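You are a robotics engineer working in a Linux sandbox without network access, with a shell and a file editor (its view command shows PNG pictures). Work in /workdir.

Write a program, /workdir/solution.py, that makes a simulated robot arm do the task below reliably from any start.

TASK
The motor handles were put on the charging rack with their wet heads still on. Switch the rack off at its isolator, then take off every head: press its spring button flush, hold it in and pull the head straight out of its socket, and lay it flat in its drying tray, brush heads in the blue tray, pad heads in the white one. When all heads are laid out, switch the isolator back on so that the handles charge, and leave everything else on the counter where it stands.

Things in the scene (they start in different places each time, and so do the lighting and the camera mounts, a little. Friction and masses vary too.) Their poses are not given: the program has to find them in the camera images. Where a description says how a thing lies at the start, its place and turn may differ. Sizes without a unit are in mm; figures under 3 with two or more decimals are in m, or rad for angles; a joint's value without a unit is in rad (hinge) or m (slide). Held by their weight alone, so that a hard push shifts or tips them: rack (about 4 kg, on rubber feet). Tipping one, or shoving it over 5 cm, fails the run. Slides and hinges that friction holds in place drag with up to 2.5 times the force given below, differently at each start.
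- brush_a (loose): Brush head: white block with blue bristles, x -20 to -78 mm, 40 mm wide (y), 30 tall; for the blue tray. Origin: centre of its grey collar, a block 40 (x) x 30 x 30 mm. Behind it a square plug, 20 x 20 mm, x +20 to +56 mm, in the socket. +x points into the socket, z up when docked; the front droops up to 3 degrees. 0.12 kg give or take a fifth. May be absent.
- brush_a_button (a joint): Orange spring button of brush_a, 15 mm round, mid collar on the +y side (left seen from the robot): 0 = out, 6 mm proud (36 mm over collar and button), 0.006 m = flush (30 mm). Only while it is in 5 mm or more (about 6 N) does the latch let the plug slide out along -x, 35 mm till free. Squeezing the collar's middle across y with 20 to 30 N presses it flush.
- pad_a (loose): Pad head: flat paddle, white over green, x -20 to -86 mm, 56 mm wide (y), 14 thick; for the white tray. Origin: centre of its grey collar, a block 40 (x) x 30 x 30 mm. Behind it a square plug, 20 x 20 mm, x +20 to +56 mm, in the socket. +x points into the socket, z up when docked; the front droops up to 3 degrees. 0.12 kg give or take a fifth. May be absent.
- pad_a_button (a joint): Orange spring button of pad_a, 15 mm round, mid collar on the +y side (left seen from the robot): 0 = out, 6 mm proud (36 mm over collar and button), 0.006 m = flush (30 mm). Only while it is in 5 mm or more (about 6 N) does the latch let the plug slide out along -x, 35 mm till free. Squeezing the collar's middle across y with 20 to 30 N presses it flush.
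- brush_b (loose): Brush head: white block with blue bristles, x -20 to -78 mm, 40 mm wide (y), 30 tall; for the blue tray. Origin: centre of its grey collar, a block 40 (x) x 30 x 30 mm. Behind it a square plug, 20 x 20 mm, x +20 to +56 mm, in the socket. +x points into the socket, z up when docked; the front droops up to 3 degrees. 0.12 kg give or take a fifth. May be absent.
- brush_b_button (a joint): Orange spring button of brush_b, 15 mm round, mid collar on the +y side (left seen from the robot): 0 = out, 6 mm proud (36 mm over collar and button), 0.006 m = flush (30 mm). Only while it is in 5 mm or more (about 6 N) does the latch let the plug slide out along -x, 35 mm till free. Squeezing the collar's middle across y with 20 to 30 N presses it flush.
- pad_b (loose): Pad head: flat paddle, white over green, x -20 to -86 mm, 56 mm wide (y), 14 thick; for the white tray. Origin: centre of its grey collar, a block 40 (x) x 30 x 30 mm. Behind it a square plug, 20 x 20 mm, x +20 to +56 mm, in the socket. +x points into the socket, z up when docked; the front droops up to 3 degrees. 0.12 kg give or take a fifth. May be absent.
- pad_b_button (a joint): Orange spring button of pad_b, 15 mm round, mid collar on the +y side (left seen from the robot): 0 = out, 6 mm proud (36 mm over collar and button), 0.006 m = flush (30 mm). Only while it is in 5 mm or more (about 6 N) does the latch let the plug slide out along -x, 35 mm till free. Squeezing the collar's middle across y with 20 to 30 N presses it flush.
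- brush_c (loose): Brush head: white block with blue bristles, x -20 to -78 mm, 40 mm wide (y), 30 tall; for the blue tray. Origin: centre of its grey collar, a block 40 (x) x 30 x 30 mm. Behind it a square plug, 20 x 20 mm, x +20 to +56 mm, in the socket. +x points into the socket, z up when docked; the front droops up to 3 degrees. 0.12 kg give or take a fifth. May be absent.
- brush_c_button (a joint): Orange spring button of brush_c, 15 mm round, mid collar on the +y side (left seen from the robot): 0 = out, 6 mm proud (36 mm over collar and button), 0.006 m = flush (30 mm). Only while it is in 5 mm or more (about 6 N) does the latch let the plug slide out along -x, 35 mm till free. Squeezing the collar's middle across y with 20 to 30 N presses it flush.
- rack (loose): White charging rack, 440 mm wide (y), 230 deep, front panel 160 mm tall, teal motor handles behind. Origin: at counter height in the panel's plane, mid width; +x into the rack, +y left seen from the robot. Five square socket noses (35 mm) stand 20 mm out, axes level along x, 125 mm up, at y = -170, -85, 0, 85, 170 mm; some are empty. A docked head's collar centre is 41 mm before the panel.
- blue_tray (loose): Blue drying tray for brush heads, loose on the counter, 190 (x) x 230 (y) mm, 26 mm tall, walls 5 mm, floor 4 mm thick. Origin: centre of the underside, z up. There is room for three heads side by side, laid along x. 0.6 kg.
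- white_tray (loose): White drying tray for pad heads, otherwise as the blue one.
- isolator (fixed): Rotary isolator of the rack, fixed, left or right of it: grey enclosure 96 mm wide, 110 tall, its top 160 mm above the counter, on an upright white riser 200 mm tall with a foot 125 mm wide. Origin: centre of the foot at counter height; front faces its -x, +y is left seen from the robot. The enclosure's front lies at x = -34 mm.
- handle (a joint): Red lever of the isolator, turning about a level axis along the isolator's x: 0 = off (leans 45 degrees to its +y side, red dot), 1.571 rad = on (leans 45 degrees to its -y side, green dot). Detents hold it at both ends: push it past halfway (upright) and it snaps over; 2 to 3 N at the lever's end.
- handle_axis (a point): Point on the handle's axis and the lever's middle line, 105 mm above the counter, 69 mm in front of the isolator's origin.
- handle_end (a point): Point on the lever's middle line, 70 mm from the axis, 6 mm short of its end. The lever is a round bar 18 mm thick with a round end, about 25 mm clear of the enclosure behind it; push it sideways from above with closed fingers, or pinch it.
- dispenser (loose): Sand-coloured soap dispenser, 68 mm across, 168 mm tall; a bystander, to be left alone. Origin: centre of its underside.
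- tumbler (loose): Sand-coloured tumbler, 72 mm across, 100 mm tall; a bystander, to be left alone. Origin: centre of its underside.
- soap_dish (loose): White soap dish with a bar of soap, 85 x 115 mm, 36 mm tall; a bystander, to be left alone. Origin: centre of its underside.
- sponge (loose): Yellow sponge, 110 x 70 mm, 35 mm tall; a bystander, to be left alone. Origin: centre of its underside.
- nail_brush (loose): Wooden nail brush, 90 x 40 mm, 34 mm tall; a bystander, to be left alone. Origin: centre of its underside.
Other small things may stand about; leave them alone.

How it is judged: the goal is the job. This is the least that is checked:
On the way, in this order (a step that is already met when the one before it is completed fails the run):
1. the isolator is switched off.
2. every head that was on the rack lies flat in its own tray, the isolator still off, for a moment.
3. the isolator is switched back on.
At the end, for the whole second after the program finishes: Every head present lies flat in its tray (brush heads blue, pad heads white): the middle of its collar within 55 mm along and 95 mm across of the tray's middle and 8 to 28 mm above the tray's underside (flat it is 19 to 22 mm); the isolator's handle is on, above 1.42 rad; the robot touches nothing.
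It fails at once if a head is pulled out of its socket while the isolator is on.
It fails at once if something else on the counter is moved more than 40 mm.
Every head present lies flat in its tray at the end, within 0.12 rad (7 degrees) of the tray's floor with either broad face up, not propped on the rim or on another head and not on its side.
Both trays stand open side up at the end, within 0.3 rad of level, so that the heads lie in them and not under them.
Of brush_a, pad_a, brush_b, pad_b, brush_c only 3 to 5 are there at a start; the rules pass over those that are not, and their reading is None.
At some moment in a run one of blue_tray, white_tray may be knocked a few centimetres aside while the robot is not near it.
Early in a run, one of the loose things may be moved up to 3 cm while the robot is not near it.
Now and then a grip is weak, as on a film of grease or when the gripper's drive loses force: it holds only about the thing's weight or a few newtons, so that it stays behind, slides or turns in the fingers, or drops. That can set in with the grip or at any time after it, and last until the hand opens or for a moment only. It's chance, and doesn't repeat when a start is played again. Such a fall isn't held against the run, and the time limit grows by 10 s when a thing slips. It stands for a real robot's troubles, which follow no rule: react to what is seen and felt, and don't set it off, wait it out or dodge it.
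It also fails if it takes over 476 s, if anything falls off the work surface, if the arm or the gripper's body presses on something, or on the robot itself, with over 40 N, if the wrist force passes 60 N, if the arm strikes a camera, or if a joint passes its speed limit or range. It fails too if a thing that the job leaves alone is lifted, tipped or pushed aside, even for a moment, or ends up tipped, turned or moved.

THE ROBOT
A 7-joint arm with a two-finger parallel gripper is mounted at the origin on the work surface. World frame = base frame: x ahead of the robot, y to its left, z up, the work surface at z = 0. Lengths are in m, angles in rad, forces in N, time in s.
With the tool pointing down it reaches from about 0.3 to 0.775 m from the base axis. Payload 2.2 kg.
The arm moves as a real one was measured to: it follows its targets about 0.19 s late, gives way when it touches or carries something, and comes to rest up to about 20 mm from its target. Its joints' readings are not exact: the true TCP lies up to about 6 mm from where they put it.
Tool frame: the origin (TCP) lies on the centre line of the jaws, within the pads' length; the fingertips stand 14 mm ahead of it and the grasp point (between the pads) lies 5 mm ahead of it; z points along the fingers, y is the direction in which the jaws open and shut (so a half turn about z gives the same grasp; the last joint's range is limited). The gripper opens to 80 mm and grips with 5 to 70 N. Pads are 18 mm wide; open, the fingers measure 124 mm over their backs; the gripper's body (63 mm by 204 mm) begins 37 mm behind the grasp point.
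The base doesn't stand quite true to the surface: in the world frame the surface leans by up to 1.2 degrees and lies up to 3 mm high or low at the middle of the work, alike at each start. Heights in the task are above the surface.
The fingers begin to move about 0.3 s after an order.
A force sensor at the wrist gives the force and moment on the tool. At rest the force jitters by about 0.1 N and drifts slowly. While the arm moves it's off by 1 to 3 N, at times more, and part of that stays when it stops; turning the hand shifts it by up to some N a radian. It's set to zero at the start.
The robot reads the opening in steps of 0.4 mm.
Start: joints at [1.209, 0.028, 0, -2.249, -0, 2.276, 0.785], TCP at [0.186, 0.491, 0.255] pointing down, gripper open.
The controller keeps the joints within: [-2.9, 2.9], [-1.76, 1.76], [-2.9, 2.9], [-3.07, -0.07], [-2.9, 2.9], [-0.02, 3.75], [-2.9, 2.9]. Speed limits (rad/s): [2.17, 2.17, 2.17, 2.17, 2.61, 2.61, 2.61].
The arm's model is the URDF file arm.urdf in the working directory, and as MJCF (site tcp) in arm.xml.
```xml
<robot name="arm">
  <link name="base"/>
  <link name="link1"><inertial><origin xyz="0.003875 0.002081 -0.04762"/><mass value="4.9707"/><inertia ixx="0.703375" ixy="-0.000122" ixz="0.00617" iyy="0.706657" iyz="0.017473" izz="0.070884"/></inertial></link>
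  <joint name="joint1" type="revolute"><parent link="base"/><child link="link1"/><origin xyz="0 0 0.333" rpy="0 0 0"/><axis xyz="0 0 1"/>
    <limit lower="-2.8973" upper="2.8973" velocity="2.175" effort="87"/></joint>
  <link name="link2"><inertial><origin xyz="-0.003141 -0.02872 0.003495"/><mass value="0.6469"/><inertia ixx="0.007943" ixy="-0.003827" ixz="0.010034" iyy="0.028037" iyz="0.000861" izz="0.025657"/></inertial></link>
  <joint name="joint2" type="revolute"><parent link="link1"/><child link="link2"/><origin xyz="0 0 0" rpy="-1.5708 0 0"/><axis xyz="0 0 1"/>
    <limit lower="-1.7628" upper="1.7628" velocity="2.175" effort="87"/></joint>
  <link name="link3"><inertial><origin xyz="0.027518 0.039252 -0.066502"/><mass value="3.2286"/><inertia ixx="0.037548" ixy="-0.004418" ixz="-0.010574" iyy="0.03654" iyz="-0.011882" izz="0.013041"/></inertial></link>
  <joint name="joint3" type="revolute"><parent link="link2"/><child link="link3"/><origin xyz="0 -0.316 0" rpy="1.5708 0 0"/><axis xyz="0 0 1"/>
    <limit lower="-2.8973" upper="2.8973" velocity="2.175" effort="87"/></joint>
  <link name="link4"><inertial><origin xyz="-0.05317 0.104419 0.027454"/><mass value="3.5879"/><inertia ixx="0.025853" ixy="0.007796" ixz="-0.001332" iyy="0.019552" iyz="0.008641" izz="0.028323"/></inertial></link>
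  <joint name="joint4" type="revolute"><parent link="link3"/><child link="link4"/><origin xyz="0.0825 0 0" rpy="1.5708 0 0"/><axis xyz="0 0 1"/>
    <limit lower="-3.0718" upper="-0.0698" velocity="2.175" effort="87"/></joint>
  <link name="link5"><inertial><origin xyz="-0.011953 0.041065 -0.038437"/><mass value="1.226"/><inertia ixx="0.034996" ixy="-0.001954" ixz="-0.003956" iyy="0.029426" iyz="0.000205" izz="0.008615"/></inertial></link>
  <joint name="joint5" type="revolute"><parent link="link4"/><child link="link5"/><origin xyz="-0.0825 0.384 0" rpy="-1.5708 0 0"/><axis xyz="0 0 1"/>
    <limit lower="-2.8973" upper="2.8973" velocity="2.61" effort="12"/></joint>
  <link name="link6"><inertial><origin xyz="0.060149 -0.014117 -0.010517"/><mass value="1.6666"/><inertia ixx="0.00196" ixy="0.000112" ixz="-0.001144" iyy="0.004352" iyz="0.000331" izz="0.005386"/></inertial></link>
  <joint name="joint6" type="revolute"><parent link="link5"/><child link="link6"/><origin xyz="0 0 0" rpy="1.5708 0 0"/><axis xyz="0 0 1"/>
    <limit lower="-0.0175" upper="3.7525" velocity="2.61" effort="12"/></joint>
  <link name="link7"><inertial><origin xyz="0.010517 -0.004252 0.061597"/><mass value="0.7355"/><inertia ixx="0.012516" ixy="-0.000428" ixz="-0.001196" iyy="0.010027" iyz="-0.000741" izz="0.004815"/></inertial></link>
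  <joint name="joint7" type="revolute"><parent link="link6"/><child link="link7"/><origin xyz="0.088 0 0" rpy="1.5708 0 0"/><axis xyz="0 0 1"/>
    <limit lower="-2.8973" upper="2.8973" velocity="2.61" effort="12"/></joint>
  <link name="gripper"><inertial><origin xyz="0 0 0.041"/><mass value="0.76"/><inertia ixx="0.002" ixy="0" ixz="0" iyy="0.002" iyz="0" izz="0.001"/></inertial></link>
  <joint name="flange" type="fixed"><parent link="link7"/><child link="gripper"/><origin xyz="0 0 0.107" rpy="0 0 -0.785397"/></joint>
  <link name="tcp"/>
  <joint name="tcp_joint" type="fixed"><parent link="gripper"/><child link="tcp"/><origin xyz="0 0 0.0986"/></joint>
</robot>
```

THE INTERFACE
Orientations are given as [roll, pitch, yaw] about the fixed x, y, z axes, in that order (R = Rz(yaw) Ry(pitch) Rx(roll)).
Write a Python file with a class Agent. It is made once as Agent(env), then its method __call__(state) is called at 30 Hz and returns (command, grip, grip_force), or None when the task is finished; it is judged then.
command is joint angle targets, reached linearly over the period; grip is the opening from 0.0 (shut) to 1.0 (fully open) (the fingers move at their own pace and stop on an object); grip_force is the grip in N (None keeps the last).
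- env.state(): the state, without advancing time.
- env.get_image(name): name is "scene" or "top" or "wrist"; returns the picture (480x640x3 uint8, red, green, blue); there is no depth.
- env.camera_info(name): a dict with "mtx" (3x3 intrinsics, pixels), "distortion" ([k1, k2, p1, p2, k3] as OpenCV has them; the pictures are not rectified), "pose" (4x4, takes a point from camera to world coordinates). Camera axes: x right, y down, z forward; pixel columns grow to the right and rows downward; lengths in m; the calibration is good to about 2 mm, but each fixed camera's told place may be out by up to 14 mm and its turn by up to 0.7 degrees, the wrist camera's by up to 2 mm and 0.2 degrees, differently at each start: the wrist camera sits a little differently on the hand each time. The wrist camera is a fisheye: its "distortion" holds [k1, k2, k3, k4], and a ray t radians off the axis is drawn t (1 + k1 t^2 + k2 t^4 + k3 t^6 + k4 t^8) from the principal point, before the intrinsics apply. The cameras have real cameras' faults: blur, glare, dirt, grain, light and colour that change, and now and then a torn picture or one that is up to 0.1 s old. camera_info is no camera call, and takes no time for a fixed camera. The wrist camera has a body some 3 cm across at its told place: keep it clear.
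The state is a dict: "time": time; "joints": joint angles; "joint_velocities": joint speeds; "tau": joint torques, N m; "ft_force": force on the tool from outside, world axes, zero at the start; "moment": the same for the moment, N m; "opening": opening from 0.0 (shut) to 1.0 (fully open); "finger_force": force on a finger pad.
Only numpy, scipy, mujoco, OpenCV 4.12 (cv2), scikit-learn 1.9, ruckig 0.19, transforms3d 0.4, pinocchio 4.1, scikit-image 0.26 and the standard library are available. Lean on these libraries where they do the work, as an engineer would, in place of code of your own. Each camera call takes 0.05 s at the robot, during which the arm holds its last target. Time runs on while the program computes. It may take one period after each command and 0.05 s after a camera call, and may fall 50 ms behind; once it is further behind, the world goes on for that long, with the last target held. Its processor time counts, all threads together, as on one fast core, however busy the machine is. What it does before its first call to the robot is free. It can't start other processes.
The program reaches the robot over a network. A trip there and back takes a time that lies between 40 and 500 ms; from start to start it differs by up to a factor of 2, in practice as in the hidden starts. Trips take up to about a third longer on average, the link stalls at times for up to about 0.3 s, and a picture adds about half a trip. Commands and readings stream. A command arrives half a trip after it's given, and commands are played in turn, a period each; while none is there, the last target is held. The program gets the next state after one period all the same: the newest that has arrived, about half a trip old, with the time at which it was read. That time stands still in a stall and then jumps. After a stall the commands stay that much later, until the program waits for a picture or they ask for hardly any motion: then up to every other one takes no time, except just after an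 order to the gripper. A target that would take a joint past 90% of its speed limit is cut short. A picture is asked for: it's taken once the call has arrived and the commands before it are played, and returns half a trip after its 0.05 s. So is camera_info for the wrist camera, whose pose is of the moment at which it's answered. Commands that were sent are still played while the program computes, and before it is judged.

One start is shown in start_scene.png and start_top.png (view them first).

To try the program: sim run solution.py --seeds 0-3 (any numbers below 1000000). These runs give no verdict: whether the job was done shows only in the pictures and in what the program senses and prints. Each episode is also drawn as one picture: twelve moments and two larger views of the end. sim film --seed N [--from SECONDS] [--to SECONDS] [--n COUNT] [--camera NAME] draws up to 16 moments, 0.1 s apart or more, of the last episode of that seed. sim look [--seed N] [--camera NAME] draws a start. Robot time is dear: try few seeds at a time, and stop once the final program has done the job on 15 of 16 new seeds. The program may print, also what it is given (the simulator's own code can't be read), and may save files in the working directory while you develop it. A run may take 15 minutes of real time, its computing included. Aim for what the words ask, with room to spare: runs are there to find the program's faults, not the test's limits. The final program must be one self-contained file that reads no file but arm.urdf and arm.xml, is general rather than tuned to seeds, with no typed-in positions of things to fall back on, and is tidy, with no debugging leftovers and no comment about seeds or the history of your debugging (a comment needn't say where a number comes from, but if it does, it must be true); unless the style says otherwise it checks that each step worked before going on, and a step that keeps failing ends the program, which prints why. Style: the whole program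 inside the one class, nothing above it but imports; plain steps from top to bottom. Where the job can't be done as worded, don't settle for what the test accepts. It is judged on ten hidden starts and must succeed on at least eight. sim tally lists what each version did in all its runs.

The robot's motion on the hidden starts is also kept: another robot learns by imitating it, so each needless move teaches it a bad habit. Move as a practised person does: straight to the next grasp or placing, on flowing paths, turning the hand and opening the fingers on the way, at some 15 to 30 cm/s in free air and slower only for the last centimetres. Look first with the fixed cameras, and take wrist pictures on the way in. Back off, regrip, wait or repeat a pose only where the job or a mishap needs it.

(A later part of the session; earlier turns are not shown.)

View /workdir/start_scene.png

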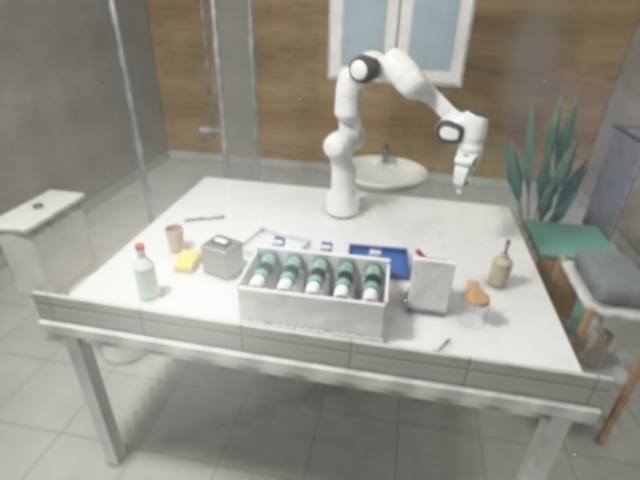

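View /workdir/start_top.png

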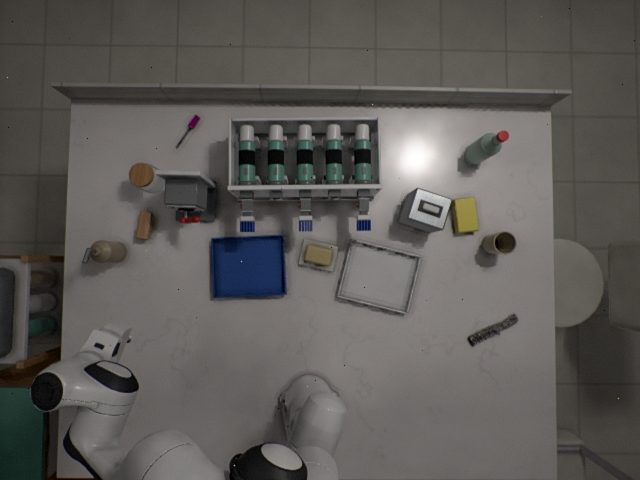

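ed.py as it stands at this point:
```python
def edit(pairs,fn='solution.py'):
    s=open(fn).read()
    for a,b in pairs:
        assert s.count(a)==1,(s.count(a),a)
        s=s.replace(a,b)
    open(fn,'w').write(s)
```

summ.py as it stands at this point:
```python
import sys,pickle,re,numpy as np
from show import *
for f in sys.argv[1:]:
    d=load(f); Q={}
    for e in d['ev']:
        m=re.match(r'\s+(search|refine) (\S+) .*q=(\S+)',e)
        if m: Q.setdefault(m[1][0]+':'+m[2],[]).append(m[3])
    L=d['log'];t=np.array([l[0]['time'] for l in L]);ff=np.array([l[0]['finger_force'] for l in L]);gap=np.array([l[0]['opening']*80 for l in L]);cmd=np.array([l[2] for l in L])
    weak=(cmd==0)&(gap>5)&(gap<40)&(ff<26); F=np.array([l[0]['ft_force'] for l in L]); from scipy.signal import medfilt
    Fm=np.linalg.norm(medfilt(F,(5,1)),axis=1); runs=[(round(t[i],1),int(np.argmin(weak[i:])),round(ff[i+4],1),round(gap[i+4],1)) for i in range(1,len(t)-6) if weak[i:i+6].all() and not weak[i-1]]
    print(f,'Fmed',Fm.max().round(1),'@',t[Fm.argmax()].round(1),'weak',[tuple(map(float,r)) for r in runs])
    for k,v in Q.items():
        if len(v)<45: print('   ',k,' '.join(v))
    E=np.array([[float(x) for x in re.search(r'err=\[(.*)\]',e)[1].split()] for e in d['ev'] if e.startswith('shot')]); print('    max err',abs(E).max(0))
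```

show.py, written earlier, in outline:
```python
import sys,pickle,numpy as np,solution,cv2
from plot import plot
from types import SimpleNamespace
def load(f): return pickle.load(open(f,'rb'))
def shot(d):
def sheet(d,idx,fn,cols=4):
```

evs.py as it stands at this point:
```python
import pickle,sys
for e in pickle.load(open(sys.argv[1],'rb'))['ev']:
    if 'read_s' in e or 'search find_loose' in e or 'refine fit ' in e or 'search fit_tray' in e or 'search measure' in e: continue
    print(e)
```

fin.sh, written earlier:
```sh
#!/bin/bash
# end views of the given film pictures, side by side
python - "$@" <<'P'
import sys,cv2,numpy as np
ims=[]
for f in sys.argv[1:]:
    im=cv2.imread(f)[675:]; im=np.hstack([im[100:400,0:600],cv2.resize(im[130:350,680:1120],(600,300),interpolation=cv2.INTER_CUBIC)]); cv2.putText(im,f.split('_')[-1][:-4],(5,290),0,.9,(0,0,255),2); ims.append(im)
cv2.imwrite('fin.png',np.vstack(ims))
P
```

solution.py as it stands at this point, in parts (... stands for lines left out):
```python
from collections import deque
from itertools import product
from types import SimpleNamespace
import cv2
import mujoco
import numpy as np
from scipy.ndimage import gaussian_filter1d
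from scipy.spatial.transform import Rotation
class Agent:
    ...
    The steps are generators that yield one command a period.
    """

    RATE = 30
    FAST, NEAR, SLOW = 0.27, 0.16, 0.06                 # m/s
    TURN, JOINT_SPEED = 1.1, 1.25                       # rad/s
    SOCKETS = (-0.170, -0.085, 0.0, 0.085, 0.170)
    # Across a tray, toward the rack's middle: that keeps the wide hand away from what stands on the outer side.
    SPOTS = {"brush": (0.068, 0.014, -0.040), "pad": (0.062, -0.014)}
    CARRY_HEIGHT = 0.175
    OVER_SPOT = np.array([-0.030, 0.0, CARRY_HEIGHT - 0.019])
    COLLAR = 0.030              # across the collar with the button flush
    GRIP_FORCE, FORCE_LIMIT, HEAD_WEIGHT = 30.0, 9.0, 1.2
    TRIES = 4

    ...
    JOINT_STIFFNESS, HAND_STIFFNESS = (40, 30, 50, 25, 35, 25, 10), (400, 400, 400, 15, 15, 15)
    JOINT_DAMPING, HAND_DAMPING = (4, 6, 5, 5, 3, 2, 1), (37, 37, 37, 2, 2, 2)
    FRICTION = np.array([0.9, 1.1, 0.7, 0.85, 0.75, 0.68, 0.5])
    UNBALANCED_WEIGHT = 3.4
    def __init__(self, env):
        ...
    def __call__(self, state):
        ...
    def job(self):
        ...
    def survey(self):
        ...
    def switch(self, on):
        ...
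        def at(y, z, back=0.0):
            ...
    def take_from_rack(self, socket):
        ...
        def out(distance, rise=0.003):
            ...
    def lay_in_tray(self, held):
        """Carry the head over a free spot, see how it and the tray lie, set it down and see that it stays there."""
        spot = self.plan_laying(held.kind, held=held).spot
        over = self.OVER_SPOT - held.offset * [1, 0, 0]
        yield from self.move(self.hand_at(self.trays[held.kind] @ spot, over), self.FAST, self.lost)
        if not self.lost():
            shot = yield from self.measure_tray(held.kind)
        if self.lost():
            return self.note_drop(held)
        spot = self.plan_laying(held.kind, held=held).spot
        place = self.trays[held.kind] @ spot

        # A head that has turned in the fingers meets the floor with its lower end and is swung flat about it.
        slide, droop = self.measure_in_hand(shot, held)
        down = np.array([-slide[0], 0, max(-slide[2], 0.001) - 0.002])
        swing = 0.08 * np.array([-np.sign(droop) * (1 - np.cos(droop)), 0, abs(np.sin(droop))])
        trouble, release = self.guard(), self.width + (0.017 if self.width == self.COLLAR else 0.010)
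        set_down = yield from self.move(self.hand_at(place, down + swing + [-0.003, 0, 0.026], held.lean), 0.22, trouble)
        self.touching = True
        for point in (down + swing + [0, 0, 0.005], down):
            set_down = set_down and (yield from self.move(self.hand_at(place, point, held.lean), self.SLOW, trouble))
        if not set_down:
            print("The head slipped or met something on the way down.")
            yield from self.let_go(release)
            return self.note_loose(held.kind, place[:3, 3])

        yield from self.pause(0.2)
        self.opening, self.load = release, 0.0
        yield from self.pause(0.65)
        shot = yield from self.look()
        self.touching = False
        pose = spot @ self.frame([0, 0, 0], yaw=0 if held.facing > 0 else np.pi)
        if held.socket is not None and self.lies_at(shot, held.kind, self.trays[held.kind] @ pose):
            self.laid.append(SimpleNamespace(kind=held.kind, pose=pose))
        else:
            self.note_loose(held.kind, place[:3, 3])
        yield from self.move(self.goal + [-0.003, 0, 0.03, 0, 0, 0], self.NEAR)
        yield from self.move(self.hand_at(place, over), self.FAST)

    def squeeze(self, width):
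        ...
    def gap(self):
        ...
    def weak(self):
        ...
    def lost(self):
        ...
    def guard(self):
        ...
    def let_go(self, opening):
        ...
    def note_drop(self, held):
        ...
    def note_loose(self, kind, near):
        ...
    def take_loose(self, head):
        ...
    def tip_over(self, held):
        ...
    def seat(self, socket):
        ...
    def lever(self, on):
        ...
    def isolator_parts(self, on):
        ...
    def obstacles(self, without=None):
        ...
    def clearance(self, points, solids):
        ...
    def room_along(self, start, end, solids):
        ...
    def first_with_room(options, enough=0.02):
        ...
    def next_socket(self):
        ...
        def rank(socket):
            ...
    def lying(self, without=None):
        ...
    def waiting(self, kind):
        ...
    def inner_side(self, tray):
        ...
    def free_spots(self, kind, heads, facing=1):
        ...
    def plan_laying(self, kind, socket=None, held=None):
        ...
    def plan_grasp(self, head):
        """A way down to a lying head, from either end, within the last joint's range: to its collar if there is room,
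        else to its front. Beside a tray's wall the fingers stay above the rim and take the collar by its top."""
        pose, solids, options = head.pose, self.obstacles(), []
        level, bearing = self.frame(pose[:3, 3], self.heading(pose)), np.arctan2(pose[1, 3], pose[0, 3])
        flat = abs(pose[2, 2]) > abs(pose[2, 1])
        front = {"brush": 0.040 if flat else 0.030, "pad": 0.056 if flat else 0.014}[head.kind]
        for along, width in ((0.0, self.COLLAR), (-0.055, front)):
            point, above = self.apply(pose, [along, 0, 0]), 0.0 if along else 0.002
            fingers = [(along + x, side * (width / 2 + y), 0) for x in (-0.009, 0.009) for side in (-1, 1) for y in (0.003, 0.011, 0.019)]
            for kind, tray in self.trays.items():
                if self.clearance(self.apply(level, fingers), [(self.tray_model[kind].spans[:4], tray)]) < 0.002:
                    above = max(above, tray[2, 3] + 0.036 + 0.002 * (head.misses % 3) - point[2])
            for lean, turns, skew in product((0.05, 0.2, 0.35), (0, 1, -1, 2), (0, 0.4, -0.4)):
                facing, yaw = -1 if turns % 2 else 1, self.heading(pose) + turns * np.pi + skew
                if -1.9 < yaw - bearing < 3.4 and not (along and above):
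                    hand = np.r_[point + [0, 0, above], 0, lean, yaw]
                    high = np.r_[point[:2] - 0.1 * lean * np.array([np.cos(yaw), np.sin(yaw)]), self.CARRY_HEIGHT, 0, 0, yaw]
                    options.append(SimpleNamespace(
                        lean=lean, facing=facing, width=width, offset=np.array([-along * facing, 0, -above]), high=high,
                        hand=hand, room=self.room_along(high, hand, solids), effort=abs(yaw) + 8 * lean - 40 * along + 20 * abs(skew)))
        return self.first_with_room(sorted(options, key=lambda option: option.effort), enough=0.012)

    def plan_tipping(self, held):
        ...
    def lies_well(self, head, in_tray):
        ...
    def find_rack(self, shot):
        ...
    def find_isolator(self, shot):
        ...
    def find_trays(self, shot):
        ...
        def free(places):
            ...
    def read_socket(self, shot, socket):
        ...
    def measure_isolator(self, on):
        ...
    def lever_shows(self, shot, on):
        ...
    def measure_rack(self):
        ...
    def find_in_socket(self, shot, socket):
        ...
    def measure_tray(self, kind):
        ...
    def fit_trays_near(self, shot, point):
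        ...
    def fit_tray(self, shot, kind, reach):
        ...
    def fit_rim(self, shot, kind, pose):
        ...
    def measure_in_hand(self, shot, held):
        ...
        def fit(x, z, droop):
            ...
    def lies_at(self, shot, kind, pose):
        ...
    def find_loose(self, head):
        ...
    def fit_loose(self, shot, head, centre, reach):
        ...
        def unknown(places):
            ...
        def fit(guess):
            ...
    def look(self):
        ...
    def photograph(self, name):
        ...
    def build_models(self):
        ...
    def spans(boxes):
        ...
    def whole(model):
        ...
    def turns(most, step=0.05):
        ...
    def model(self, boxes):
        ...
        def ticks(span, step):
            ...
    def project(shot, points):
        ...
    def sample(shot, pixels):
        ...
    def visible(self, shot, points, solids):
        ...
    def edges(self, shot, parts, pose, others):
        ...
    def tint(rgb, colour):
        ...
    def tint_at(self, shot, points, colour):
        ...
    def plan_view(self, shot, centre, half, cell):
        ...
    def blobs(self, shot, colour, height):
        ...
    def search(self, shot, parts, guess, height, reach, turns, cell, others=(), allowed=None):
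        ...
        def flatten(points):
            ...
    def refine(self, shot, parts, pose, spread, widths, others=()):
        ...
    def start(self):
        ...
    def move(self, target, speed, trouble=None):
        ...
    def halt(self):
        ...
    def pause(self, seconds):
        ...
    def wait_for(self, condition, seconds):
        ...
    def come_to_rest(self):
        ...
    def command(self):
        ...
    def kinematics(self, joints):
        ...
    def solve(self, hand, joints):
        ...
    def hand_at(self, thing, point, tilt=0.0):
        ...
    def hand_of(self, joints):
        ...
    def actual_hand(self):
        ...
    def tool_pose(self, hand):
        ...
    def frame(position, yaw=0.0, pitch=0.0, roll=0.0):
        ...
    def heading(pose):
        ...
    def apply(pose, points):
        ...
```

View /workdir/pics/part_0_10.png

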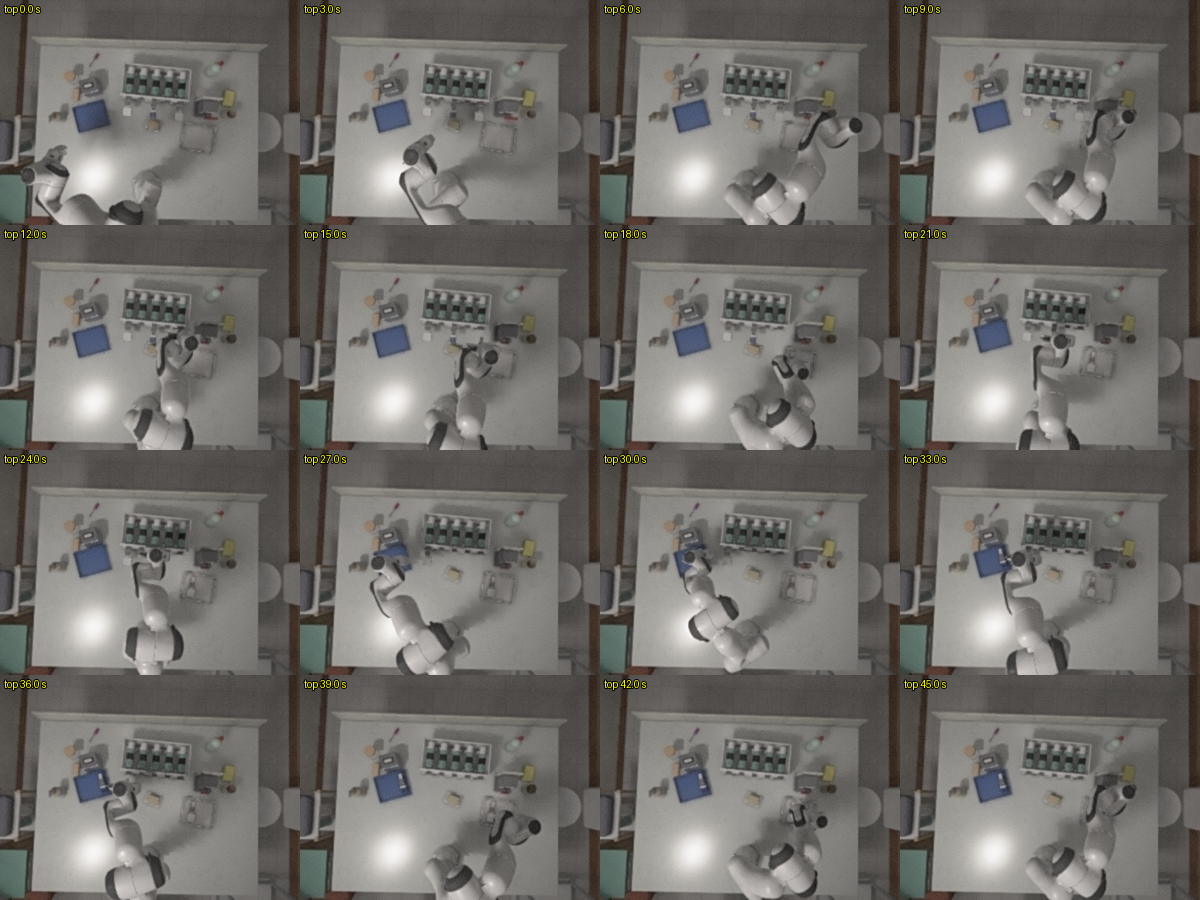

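```bash
cd /workdir && awk 'length>125{print NR": "length": "$0}' solution.py; sed -n 728,750p solution.py; sed -n 998,1012p solution.py; python - <<'P'
import re
s=open('solution.py').read()
for n in re.findall(r'def (\w+)',s)+re.findall(r'\b([A-Z][A-Z_]{3,})\b',s):
    if len(re.findall(r'\b'+n+r'\b',s))<2: print('unused',n)
P
```

```text
373: 136:         return solids + [(self.head_model[head.kind].spans, head.pose) for head in self.loose if head.hemmed_in and head is not without]
416: 138:             fingers = [(along + x, side * (width / 2 + y), 0) for x in (-0.009, 0.009) for side in (-1, 1) for y in (0.003, 0.011, 0.019)]
427: 135:                         hand=hand, room=self.room_along(high, hand, solids), effort=abs(yaw) + 8 * lean - 40 * along + 20 * abs(skew)))
468: 126:         found = [self.search(shot, self.isolator_parts(True), guess, 0.15, 0.03, self.turns(0.2), 0.003) for guess in guesses]
482: 129:             pose, score = self.search(shot, self.whole(model), middle, 0.02, (0.22, 0.56), self.turns(0.75), 0.004, allowed=free)
570: 134:             self.trays[kind] = max((self.fit_rim(shot, kind, pose @ self.frame([0, 0, 0], turn)) for turn in self.turns(0.09, 0.015)),
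978: 132:             joints = joints + wish + jacobian.T @ np.linalg.solve(jacobian @ jacobian.T + 1e-5 * np.eye(6), error - jacobian @ wish)
                if colour != "teal":
                    edges += [(t * axes[a] + u * axes[b] + v * axes[c], axes[a])
                              for t in ticks(span[a], 0.006) for u in span[b] for v in span[c]]
        edges = np.array(edges)
        return SimpleNamespace(spans=spans, points=edges[:, 0], tangents=edges[:, 1],
                               patches={colour: np.array(points) for colour, points in patches.items()})

    @staticmethod
    def project(shot, points):
        """Pixels of world points, vectorised for the many points of a plan view."""
        x, y, z = ((points - shot.pose[:3, 3]) @ shot.pose[:3, :3]).astype(np.float32).T
        k = shot.distortion.astype(np.float32)
        if shot.fisheye:
            r = np.hypot(x, y) + 1e-9
            t = np.minimum(np.arctan2(r, z), 1.6)
            s = t * t
            gain = t * (1 + s * (k[0] + s * (k[1] + s * (k[2] + s * k[3])))) / r
            x, y = x * gain, y * gain
        else:
            x, y = x / z, y / z
            s = x * x + y * y
            gain = 1 + s * (k[0] + s * (k[1] + s * k[4]))
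            x, y = (x * gain + 2 * k[2] * x * y + k[3] * (s + 2 * x * x),

    @staticmethod
    def frame(position, yaw=0.0, pitch=0.0, roll=0.0):
        pose = np.eye(4)
        pose[:3, :3] = Rotation.from_euler("xyz", [roll, pitch, yaw]).as_matrix()
        pose[:3, 3] = position
        return pose

    @staticmethod
    def heading(pose):
        return np.arctan2(pose[1, 0], pose[0, 0])

    @staticmethod
    def apply(pose, points):
        return np.asarray(points) @ pose[:3, :3].T + pose[:3, 3]
unused __init__
unused __call__
unused INTER_LINEAR
unused BORDER_REPLICATE
unused TM_CCORR
```

```bash
cd /workdir && python - <<'P'
from ed import edit
edit([
("""    # Across a tray, toward the rack's middle: that keeps the wide hand away from what stands on the outer side.
""","""    # The spots across a tray crowd toward the rack's middle, to keep the wide hand from what stands on the outer side.
"""),
("""        swing = 0.08 * np.array([-np.sign""","""        fingertips = [down + [0, side * (self.width / 2 + 0.015), -0.005] for side in (-1, 1)]
        if self.clearance(self.apply(place, fingertips), self.lying()) < 0:
            down[2] += 0.024
        swing = 0.08 * np.array([-np.sign"""),
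("""        # A head that has turned in the fingers meets the floor with its lower end and is swung flat about it.
""","""        # A head that has turned in the fingers meets the floor with its lower end and is swung flat about it.
        # Fingers that would land on the next head let go above it.
"""),
("""        return solids + [(self.head_model[head.kind].spans, head.pose) for head in self.loose if head.hemmed_in and head is not without]
""","""        return solids + [(self.head_model[head.kind].spans, head.pose)
                         for head in self.loose if head.hemmed_in and head is not without]
"""),
("""side * (width / 2 + y), 0) for x in (-0.009, 0.009) for side in (-1, 1) for y in (0.003, 0.011, 0.019)]
""","""side * (width / 2 + y), 0)
                       for x, side, y in product((-0.009, 0.009), (-1, 1), (0.003, 0.011, 0.019))]
"""),
("""                        lean=lean, facing=facing, width=width, offset=np.array([-along * facing, 0, -above]), high=high,
                        hand=hand, room=self.room_along(high, hand, solids), effort=abs(yaw) + 8 * lean - 40 * along + 20 * abs(skew)))
""","""                        lean=lean, facing=facing, width=width, offset=np.array([-along * facing, 0, -above]),
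                        high=high, hand=hand, room=self.room_along(high, hand, solids),
                        effort=abs(yaw) + 8 * lean - 40 * along + 20 * abs(skew)))
"""),
("""0.15, 0.03, self.turns(0.2), 0.003) for guess in guesses]""","""0.15, 0.03, self.turns(0.2), 0.003)
                 for guess in guesses]"""),
("""(0.22, 0.56), self.turns(0.75), 0.004, allowed=free)""","""(0.22, 0.56), self.turns(0.75), 0.004,
                                      allowed=free)"""),
("""            self.trays[kind] = max((self.fit_rim(shot, kind, pose @ self.frame([0, 0, 0], turn)) for turn in self.turns(0.09, 0.015)),
                                   key=lambda option: option[1])[0]
""","""            fits = [self.fit_rim(shot, kind, pose @ self.frame([0, 0, 0], turn)) for turn in self.turns(0.09, 0.015)]
            self.trays[kind] = max(fits, key=lambda option: option[1])[0]
"""),
("""            joints = joints + wish + jacobian.T @ np.linalg.solve(jacobian @ jacobian.T + 1e-5 * np.eye(6), error - jacobian @ wish)
""","""            damped = jacobian @ jacobian.T + 1e-5 * np.eye(6)
            joints = joints + wish + jacobian.T @ np.linalg.solve(damped, error - jacobian @ wish)
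"""),
],'solution.py')
P
sim run dev.py --seeds 100-103 | tee out.txt; python summ.py $(grep -o '/workdir/data/r_.*' out.txt); ./fin.sh $(grep -o '/workdir/pics.*' out.txt); sim tally | tail -2
```

View /workdir/fin.png

```text
seed 100: ran (56.1 s, 0.91 s of it while the program computed)
  peaks (forces smoothed over 0.04 s; joint_speed as a share of its limit): {'wrist_N': 11.1, 'joint_speed': 0.42}
  printed:
    Done. Heads laid out: pad, brush, brush, pad
    /workdir/data/r_22405307_622.pkl
seed 101: ran (72.24 s, 0.88 s of it while the program computed)
  peaks (forces smoothed over 0.04 s; joint_speed as a share of its limit): {'wrist_N': 12.11, 'joint_speed': 0.49}
  printed:
    Done. Heads laid out: brush, pad, brush, pad, brush
    /workdir/data/r_22405341_623.pkl
seed 102: ran (62.09 s, 0.91 s of it while the program computed)
  peaks (forces smoothed over 0.04 s; joint_speed as a share of its limit): {'wrist_N': 11.6, 'joint_speed': 0.48}
  printed:
    The grip is weak; gripping again.
    Stopped: the isolator does not switch on
    /workdir/data/r_22405307_626.pkl
seed 103: ran (69.96 s, 0.88 s of it while the program computed)
  peaks (forces smoothed over 0.04 s; joint_speed as a share of its limit): {'wrist_N': 7.91, 'joint_speed': 0.49}
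  printed:
    Done. Heads laid out: brush, pad, brush, brush, pad
    /workdir/data/r_22405309_625.pkl
seed 100 drawn, picture: /workdir/pics/film_20_100.png
seed 101 drawn, picture: /workdir/pics/film_20_101.png
seed 102 drawn, picture: /workdir/pics/film_20_102.png
seed 103 drawn, picture: /workdir/pics/film_20_103.png
4 run
/workdir/data/r_22405307_622.pkl Fmed 10.8 @ 5.6 weak [(1.9, 10.0, 0.0, 24.9), (48.6, 11.0, 0.0, 25.6)]
    s:find_rack 0.73
    r:find_rack 0.80
    s:find_isolator 0.62 0.09
    s:find_trays 0.96 0.53
    s:read_socket 0.05 0.48 0.34 0.51 0.41 0.22 0.33 0.32 0.02 0.31 0.37 0.31 0.28
    s:measure_isolator 0.57
    r:measure_isolator 0.74
    s:measure_rack 0.61 0.68 0.65 0.70
    r:measure_rack 0.71 0.77 0.73 0.76
    s:fit_tray 0.43 0.82 0.84 0.45
    r:fit 0.63 0.71 0.64 0.70
    r:lies_at 0.65 0.51 0.37 0.59
    max err [1.017 3.031 1.312 5.153 2.248 4.624]
/workdir/data/r_22405341_623.pkl Fmed 11.1 @ 68.6 weak [(2.0, 10.0, 0.0, 23.7), (65.2, 10.0, 0.0, 24.9)]
    s:find_rack 0.69
    r:find_rack 0.87
    s:find_isolator 0.73 0.14
    s:find_trays 1.09 0.68
    s:read_socket 0.51 0.55 0.49 0.40 0.38 0.35 0.43 0.32 0.38 0.37 0.38 0.44 0.40 0.40
    s:measure_isolator 0.64
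    r:measure_isolator 0.57
    s:measure_rack 0.69 0.75 0.75 0.77 0.77
    r:measure_rack 0.76 0.69 0.79 0.75 0.81
    s:fit_tray 0.94 0.55 0.87 0.47 0.85
    r:fit 0.75 0.80 0.72 0.73 0.68
    r:lies_at 0.85 0.57 0.84 0.65 0.85
    max err [1.895 1.657 1.445 3.925 2.572 5.372]
/workdir/data/r_22405307_626.pkl Fmed 11.0 @ 5.5 weak [(1.9, 10.0, 0.0, 23.7), (11.2, 8.0, 9.9, 29.8), (42.4, 10.0, 0.0, 24.1)]
    s:find_rack 0.65
    r:find_rack 0.81
    s:find_isolator 0.58 0.20
    s:find_trays 1.06 0.72
    s:read_socket 0.51 -0.01 0.44 0.43 -0.05 0.10 0.39 0.44 0.11 0.31 -0.01 0.42 0.45 0.13
    s:measure_isolator 0.46 0.55 0.50 0.50
    r:measure_isolator 0.59 0.65 0.69 0.67
    s:measure_rack 0.60 0.68 0.73
    r:measure_rack 0.79 0.72 0.76
    s:fit_tray 0.82 0.40 0.81
    r:fit 0.57 0.42 0.38 0.44 0.39 0.34 0.37 0.21 0.28 0.49 0.61 0.57 0.55 0.42 0.35 0.37 0.33 0.28 0.40 0.51 0.35 0.32 0.31 0.28 0.26 0.21 0.34 0.29 0.35 0.76 0.62
    r:lies_at 0.74 0.64 0.69
    max err [1.436 1.244 3.262 4.428 2.973 3.532]
/workdir/data/r_22405309_625.pkl Fmed 7.7 @ 6.4 weak [(2.4, 10.0, 0.0, 23.7), (64.3, 10.0, 0.0, 24.1)]
    s:find_rack 0.68
    r:find_rack 0.75
    s:find_isolator 0.65 0.11
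    s:find_trays 1.05 0.58
    s:read_socket 0.42 0.46 0.36 0.43 0.40 0.35 0.41 0.45 0.37 0.45 0.36 0.40 0.32 0.37 0.35 0.31
    s:measure_isolator 0.52
    r:measure_isolator 0.70
    s:measure_rack 0.62 0.66 0.68 0.73 0.74
    r:measure_rack 0.81 0.74 0.73 0.77 0.76
    s:fit_tray 0.87 0.50 0.84 0.81 0.47
    r:fit 0.48 0.33 0.41 0.47 0.37 0.29 0.30 0.30 0.41 0.51 0.72 0.52 0.52 0.53 0.31 0.43 0.33 0.42 0.48 0.44 0.38 0.31 0.26 0.28 0.19 0.18 0.26 0.22 0.35 0.62 0.68 0.73 0.72
    r:lies_at 0.78 0.64 0.78 0.78 0.57
    max err [1.78  1.073 1.664 3.437 4.632 3.466]
version 8, dev.py: 4 runs, on seeds 100-103; peak wrist force 12 N, highest fall 0 mm, largest shift of a thing to be left alone 0 mm
The program as it stands hasn't run.
```

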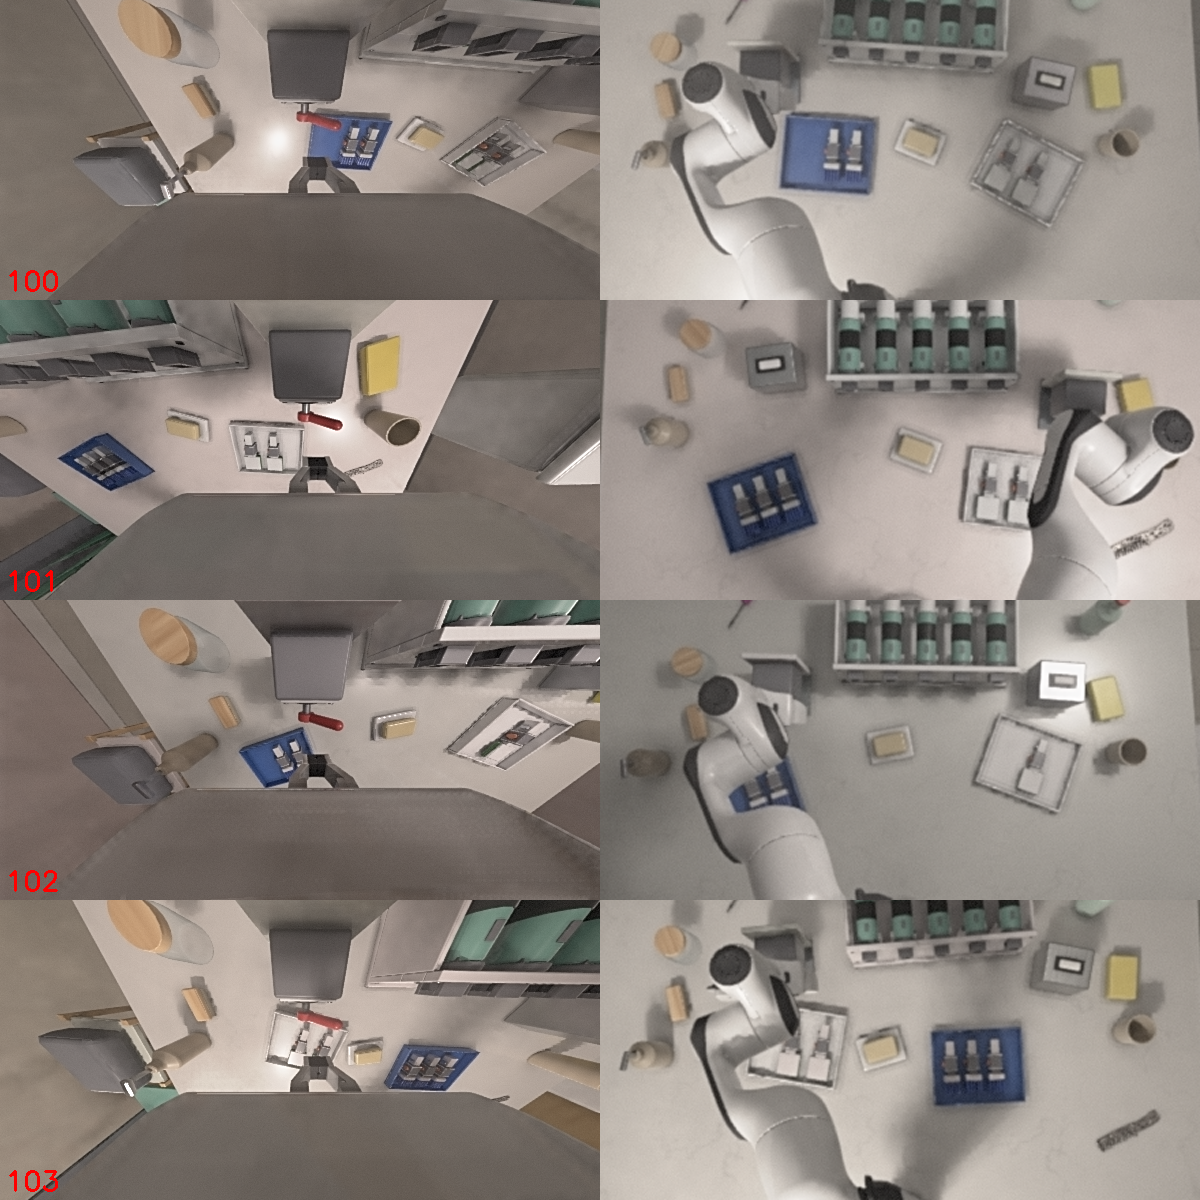

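```bash
cd /workdir && python - <<'P'
from show import *
import glob
d=load('data/r_22405307_626.pkl'); n=len(d['shots'])
ims=[]
for i in [1,2,n-7,n-6,n-5,n-1]:
    s=shot(d['shots'][i]); A.isolator=d['shots'][i]['world']['isolator']
    im=np.clip(s.image[...,::-1]*190,0,255).astype('uint8').copy()
    for on in (0,1):
        for p in A.project(s,A.apply(A.isolator@A.lever(on),np.linspace([0,0,.05],[0,0,.068],6))): cv2.circle(im,tuple(p.astype(int)),1,(0,255,0),-1)
    ims.append(im); print(i,A.lever_shows(s,True),A.lever_shows(s,False),A.isolator[:3,3])
cv2.imwrite('m.png',np.vstack([np.hstack(ims[:3]),np.hstack(ims[3:])]))
for f in sorted(glob.glob('data/r_*')):
    d=load(f); out=[]
    for e in d['ev']:
        if e.startswith('shot') and 'by switch' in e:
            i=int(e.split()[1]); s=shot(d['shots'][i]); A.isolator=d['shots'][i]['world']['isolator']; out.append((round(float(A.lever_shows(s,True)),2),round(float(A.lever_shows(s,False)),2)))
    print(f,out)
P
python evs.py data/r_22405307_626.pkl | grep -v "refine fit"
```

View /workdir/m.png

```text
1 0.98199147 0.0 [0.626 0.294 0.   ]
2 0.0 0.72546077 [ 0.62   0.282 -0.005]
12 0.0 0.0 [ 0.62   0.282 -0.005]
13 0.0 0.0 [ 0.62   0.282 -0.005]
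14 0.0 0.0 [ 0.619  0.284 -0.004]
18 0.012178949 0.0 [ 0.619  0.284 -0.004]
data/r_22082472_991.pkl [(0.0, 0.89), (1.0, 0.0)]
data/r_22137128_734.pkl [(0.0, 0.95), (1.0, 0.0)]
data/r_22137155_733.pkl [(0.0, 1.0), (1.0, 0.0)]
data/r_22137156_731.pkl [(0.0, 1.0), (1.0, 0.0)]
data/r_22137162_732.pkl [(0.0, 1.0), (1.0, 0.0)]
data/r_22183701_677.pkl [(0.0, 1.0)]
data/r_22183704_676.pkl [(0.0, 1.0)]
data/r_22279792_155.pkl [(0.0, 0.89), (1.0, 0.0)]
data/r_22279833_157.pkl [(0.0, 1.0)]
data/r_22279835_160.pkl [(0.0, 1.0)]
data/r_22279840_159.pkl [(0.0, 1.0)]
data/r_22350464_215.pkl [(0.0, 1.0), (1.0, 0.0)]
data/r_22350467_214.pkl [(0.0, 1.0), (1.0, 0.0)]
data/r_22405307_622.pkl [(0.0, 1.0), (1.0, 0.0)]
data/r_22405307_626.pkl [(0.0, 0.73), (0.0, 0.0), (0.0, 0.0), (0.0, 0.0), (0.01, 0.0)]
data/r_22405309_625.pkl [(0.0, 0.65), (1.0, 0.0)]
data/r_22405341_623.pkl [(0.0, 1.0), (1.0, 0.0)]
shot 0 t=0.5 by job err=[-0.    -0.001 -0.001 -0.001 -0.003  0.001] v=0.001 gap=80.0
   search find_rack [650. -68.   0.] [ 0.   0.  -2.9] q=0.65 0.35s
   refine find_rack [649.7 -68.6   0. ] [-0.   0.  -2.1] q=0.81 0.02s
   search find_isolator [626.2 293.6   0. ] [ 0.   0.  -2.9] q=0.58 0.18s
   search find_isolator [ 893.2 -530.2    0. ] [0. 0. 0.] q=0.20 0.20s
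   search find_trays [361.8 382.7   0. ] [ 0.   0.  17.2] q=1.06 0.34s
   search find_trays [ 401.8 -361.3    0. ] [  0.    0.  -20.1] q=0.72 0.33s
shot 1 t=3.5 by measure_isolator err=[ 1.033 -0.093 -0.202 -1.151  2.431 -0.54 ] v=0.003 gap=0.4
   refine measure_isolator [619.7 282.5  -5. ] [-0.1 -0.  -3.6] q=0.59 0.02s
shot 2 t=6.6 by switch err=[-0.381  0.685 -0.061  2.163  0.203  1.875] v=0.002 gap=0.4
shot 3 t=9.1 by measure_rack err=[-0.515 -0.698  0.021 -0.435  1.234  1.559] v=0.002 gap=62.0
   refine measure_rack [638.8 -81.9   0.3] [-0.5 -0.1 -2.7] q=0.79 0.03s
shot 4 t=16.5 by measure_tray err=[-0.8    0.571  0.103 -1.16  -0.021  0.278] v=0.002 gap=29.8
shot 5 t=18.9 by lay_in_tray err=[-0.526 -0.317  0.413 -1.645 -2.054 -2.672] v=0.002 gap=47.1
   refine lies_at [373.6 363.5  11.2] [ 0.   0.3 16.2] q=0.74 0.02s
shot 6 t=22.4 by measure_rack err=[-0.077 -0.118 -0.146 -0.833  0.797  3.532] v=0.004 gap=62.0
   refine measure_rack [639.  -81.8   0.5] [-0.6 -0.1 -2.7] q=0.72 0.03s
shot 7 t=27.5 by measure_tray err=[-0.567 -1.139  0.092  0.219 -0.101 -1.466] v=0.001 gap=29.8
shot 8 t=30.0 by lay_in_tray err=[-0.139 -0.193 -0.142  0.863 -1.12   2.168] v=0.002 gap=47.1
   refine lies_at [ 421.7 -369.9   24.6] [ -0.1  -0.3 -21.7] q=0.64 0.02s
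shot 9 t=32.3 by measure_rack err=[ 0.05   0.697 -0.409  0.432 -1.494  0.188] v=0.003 gap=62.0
   refine measure_rack [639.2 -84.   -1.3] [-1.  -0.1 -2.8] q=0.76 0.04s
shot 10 t=38.6 by measure_tray err=[-0.805  1.244 -0.286 -0.26  -0.788 -1.463] v=0.002 gap=29.8
shot 11 t=41.1 by lay_in_tray err=[ 1.436 -1.24   3.262 -2.965  2.828 -3.14 ] v=0.001 gap=47.1
   refine lies_at [390.8 314.2  10.7] [ 0.1  0.2 17.3] q=0.69 0.02s
shot 12 t=45.3 by switch err=[ 0.192 -0.409 -2.047 -4.428 -2.973 -0.445] v=0.002 gap=0.4
shot 13 t=47.0 by measure_isolator err=[-1.339  0.785 -1.242 -1.785 -2.411  1.182] v=0.002 gap=0.4
   refine measure_isolator [619.3 284.4  -3.5] [-0.1  0.  -3.1] q=0.65 0.03s
shot 14 t=50.1 by switch err=[ 1.02  -0.443 -1.465 -2.834 -0.859 -1.117] v=0.002 gap=0.4
shot 15 t=51.8 by measure_isolator err=[-0.805  0.68  -0.888 -0.625 -1.422  0.727] v=0.002 gap=0.4
   refine measure_isolator [619.2 284.2  -3.6] [-0.1  0.1 -3.1] q=0.69 0.02s
shot 16 t=54.9 by switch err=[ 1.149 -0.696 -1.205 -2.493 -0.385 -1.417] v=0.001 gap=0.4
shot 17 t=56.6 by measure_isolator err=[-0.75   0.408 -0.881 -0.448 -1.297  0.633] v=0.002 gap=0.4
   refine measure_isolator [619.1 284.3  -3.8] [-0.1  0.1 -3.1] q=0.67 0.02s
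shot 18 t=59.6 by switch err=[ 1.245 -0.919 -1.41  -2.459 -0.252 -1.444] v=0.001 gap=0.4
```

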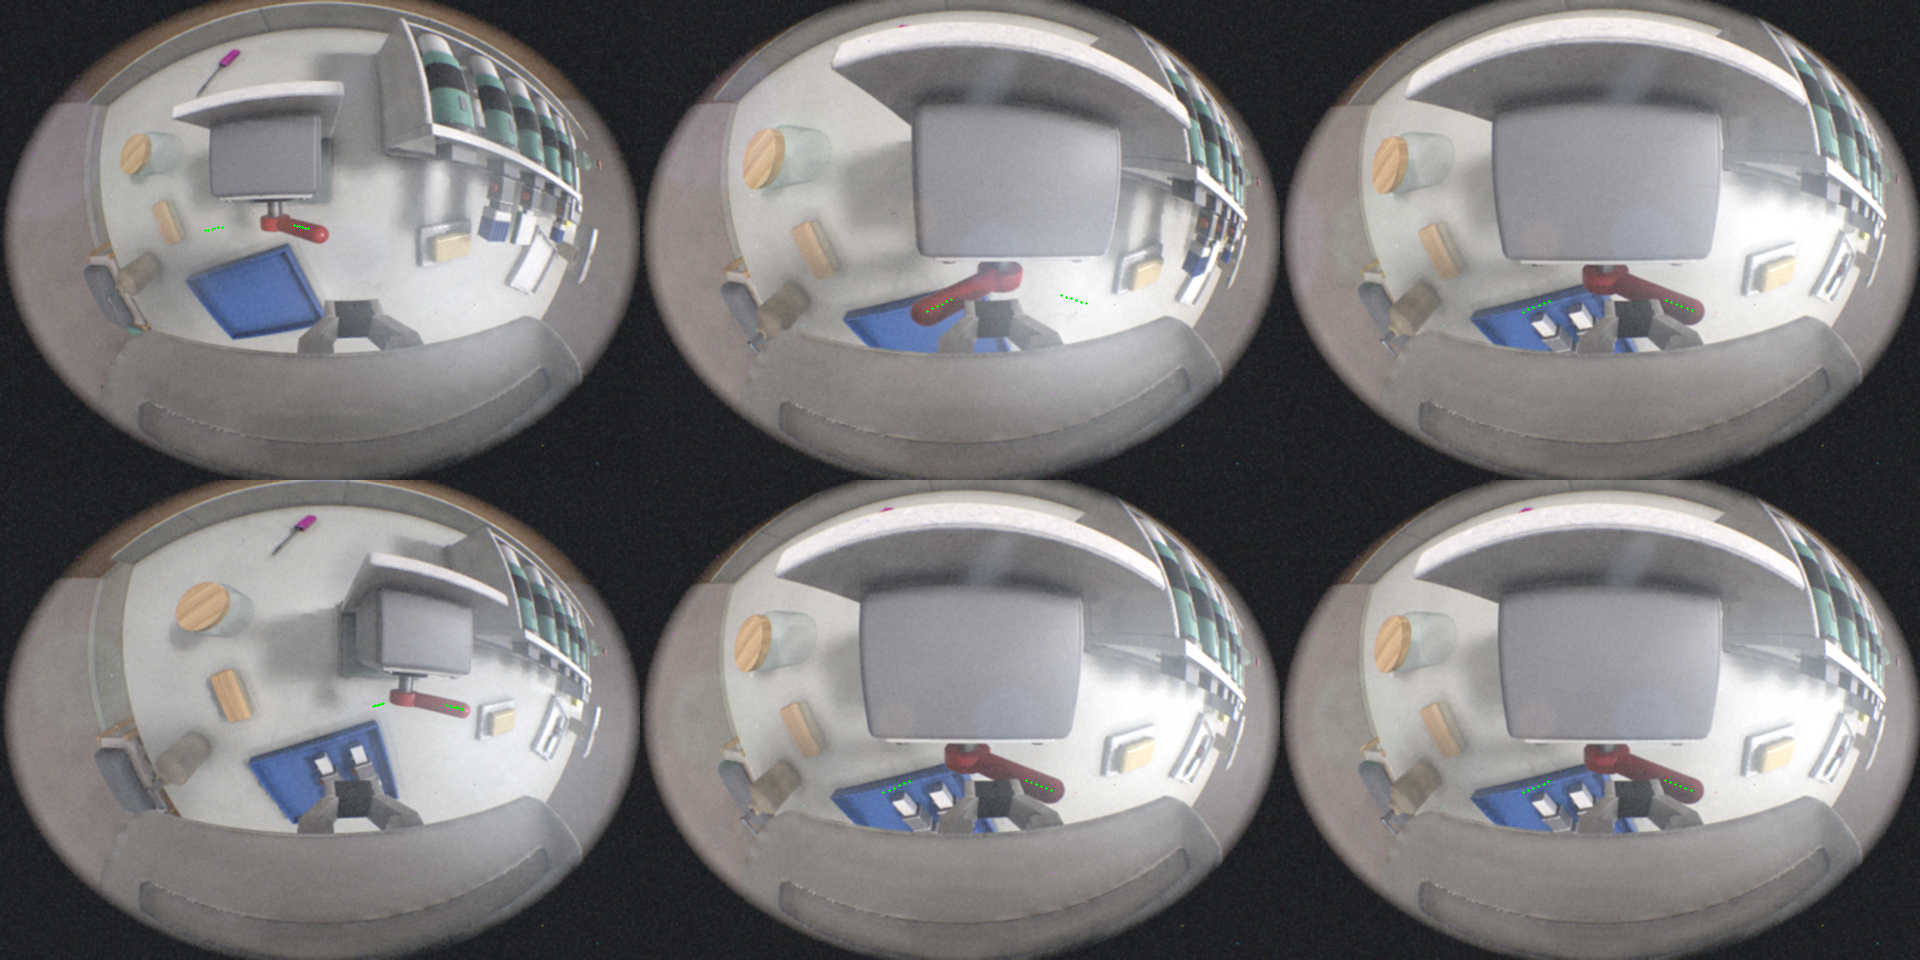

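```bash
cd /workdir && python - <<'P'
from show import *
import glob
def raw(s,on):
    p=A.apply(A.isolator@A.lever(on),np.linspace([0,0,.05],[0,0,.068],6)); rgb=A.sample(s,A.project(s,p)[None])[0]
    r,g,b=rgb.T/(rgb.sum(1)+.1); return round(float(np.median(r-g-np.maximum(g-b,0))),3), round(float(np.median(r-np.maximum(g,b)-.7*abs(g-b))),3)
for f in sorted(glob.glob('data/r_*')):
    d=load(f); out=[]; bl=[]
    for e in d['ev']:
        if e.startswith('shot'):
            i=int(e.split()[1]); s=shot(d['shots'][i]); W=d['shots'][i]['world']
            if 'by switch' in e: A.isolator=W['isolator']; out.append((raw(s,True),raw(s,False)))
            if 'by measure_rack' in e and i+1<len(d['shots']):
                A.rack=d['shots'][i+1]['world']['rack']
                for k,kind in W['docked'].items():
                    if abs((s.pose-A.rack)[:3,3]@A.rack[:3,1]-A.SOCKETS[k])<.13:
                        fr=A.apply(A.rack@A.seat(k),[(x, y, 0.005) for x in (-0.052, -0.060, -0.068) for y in np.linspace(-0.012, 0.012, 5)])
                        bl.append((kind,A.tint_at(s,fr,'blue').mean()))
    print(f[-7:],out[:3],'blue min',round(min([b for k,b in bl if k=='brush']),2),'pad max',round(max([0]+[b for k,b in bl if k=='pad']),2))
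P
```

```text
991.pkl [((-0.01, -0.002), (0.164, 0.144)), ((0.22, 0.199), (-0.001, -0.004))] blue min 0.14 pad max 0
734.pkl [((0.007, 0.001), (0.131, 0.14)), ((0.192, 0.194), (0.001, 0.002))] blue min 0.79 pad max 0
733.pkl [((-0.004, -0.003), (0.206, 0.202)), ((0.224, 0.216), (0.005, 0.001))] blue min 0.8 pad max 0
731.pkl [((-0.024, -0.178), (0.314, 0.305)), ((0.297, 0.289), (-0.088, -0.388))] blue min 0.43 pad max 0
732.pkl [((-0.012, -0.058), (0.217, 0.212)), ((0.19, 0.183), (-0.07, -0.332))] blue min 0.8 pad max 0
677.pkl [((-0.081, -0.335), (0.351, 0.352))] blue min 0.8 pad max 0.01
676.pkl [((-0.072, -0.304), (0.193, 0.168))] blue min 0.74 pad max 0
155.pkl [((-0.071, -0.291), (0.153, 0.126)), ((0.221, 0.207), (0.001, 0.002))] blue min 0.0 pad max 0.01
157.pkl [((0.001, 0.001), (0.228, 0.219))] blue min 0.81 pad max 0
160.pkl [((-0.089, -0.378), (0.198, 0.191))] blue min 0.83 pad max 0
159.pkl [((-0.008, -0.025), (0.227, 0.219))] blue min 0.13 pad max 0
215.pkl [((-0.087, -0.367), (0.22, 0.221)), ((0.222, 0.201), (0.003, 0.001))] blue min 0.85 pad max 0.0
214.pkl [((-0.001, -0.0), (0.246, 0.215)), ((0.222, 0.223), (-0.001, -0.003))] blue min 0.81 pad max 0
622.pkl [((-0.085, -0.375), (0.265, 0.267)), ((0.217, 0.204), (-0.001, -0.003))] blue min 0.86 pad max 0
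626.pkl [((-0.002, -0.004), (0.134, 0.12)), ((0.048, 0.027), (-0.056, -0.254)), ((0.044, 0.026), (-0.06, -0.27))] blue min 0.29 pad max 0.0
625.pkl [((0.0, 0.001), (0.089, 0.105)), ((0.184, 0.172), (-0.007, -0.023))] blue min 0.82 pad max 0
623.pkl [((0.0, 0.001), (0.234, 0.231)), ((0.166, 0.178), (-0.01, -0.021))] blue min 0.8 pad max 0
```

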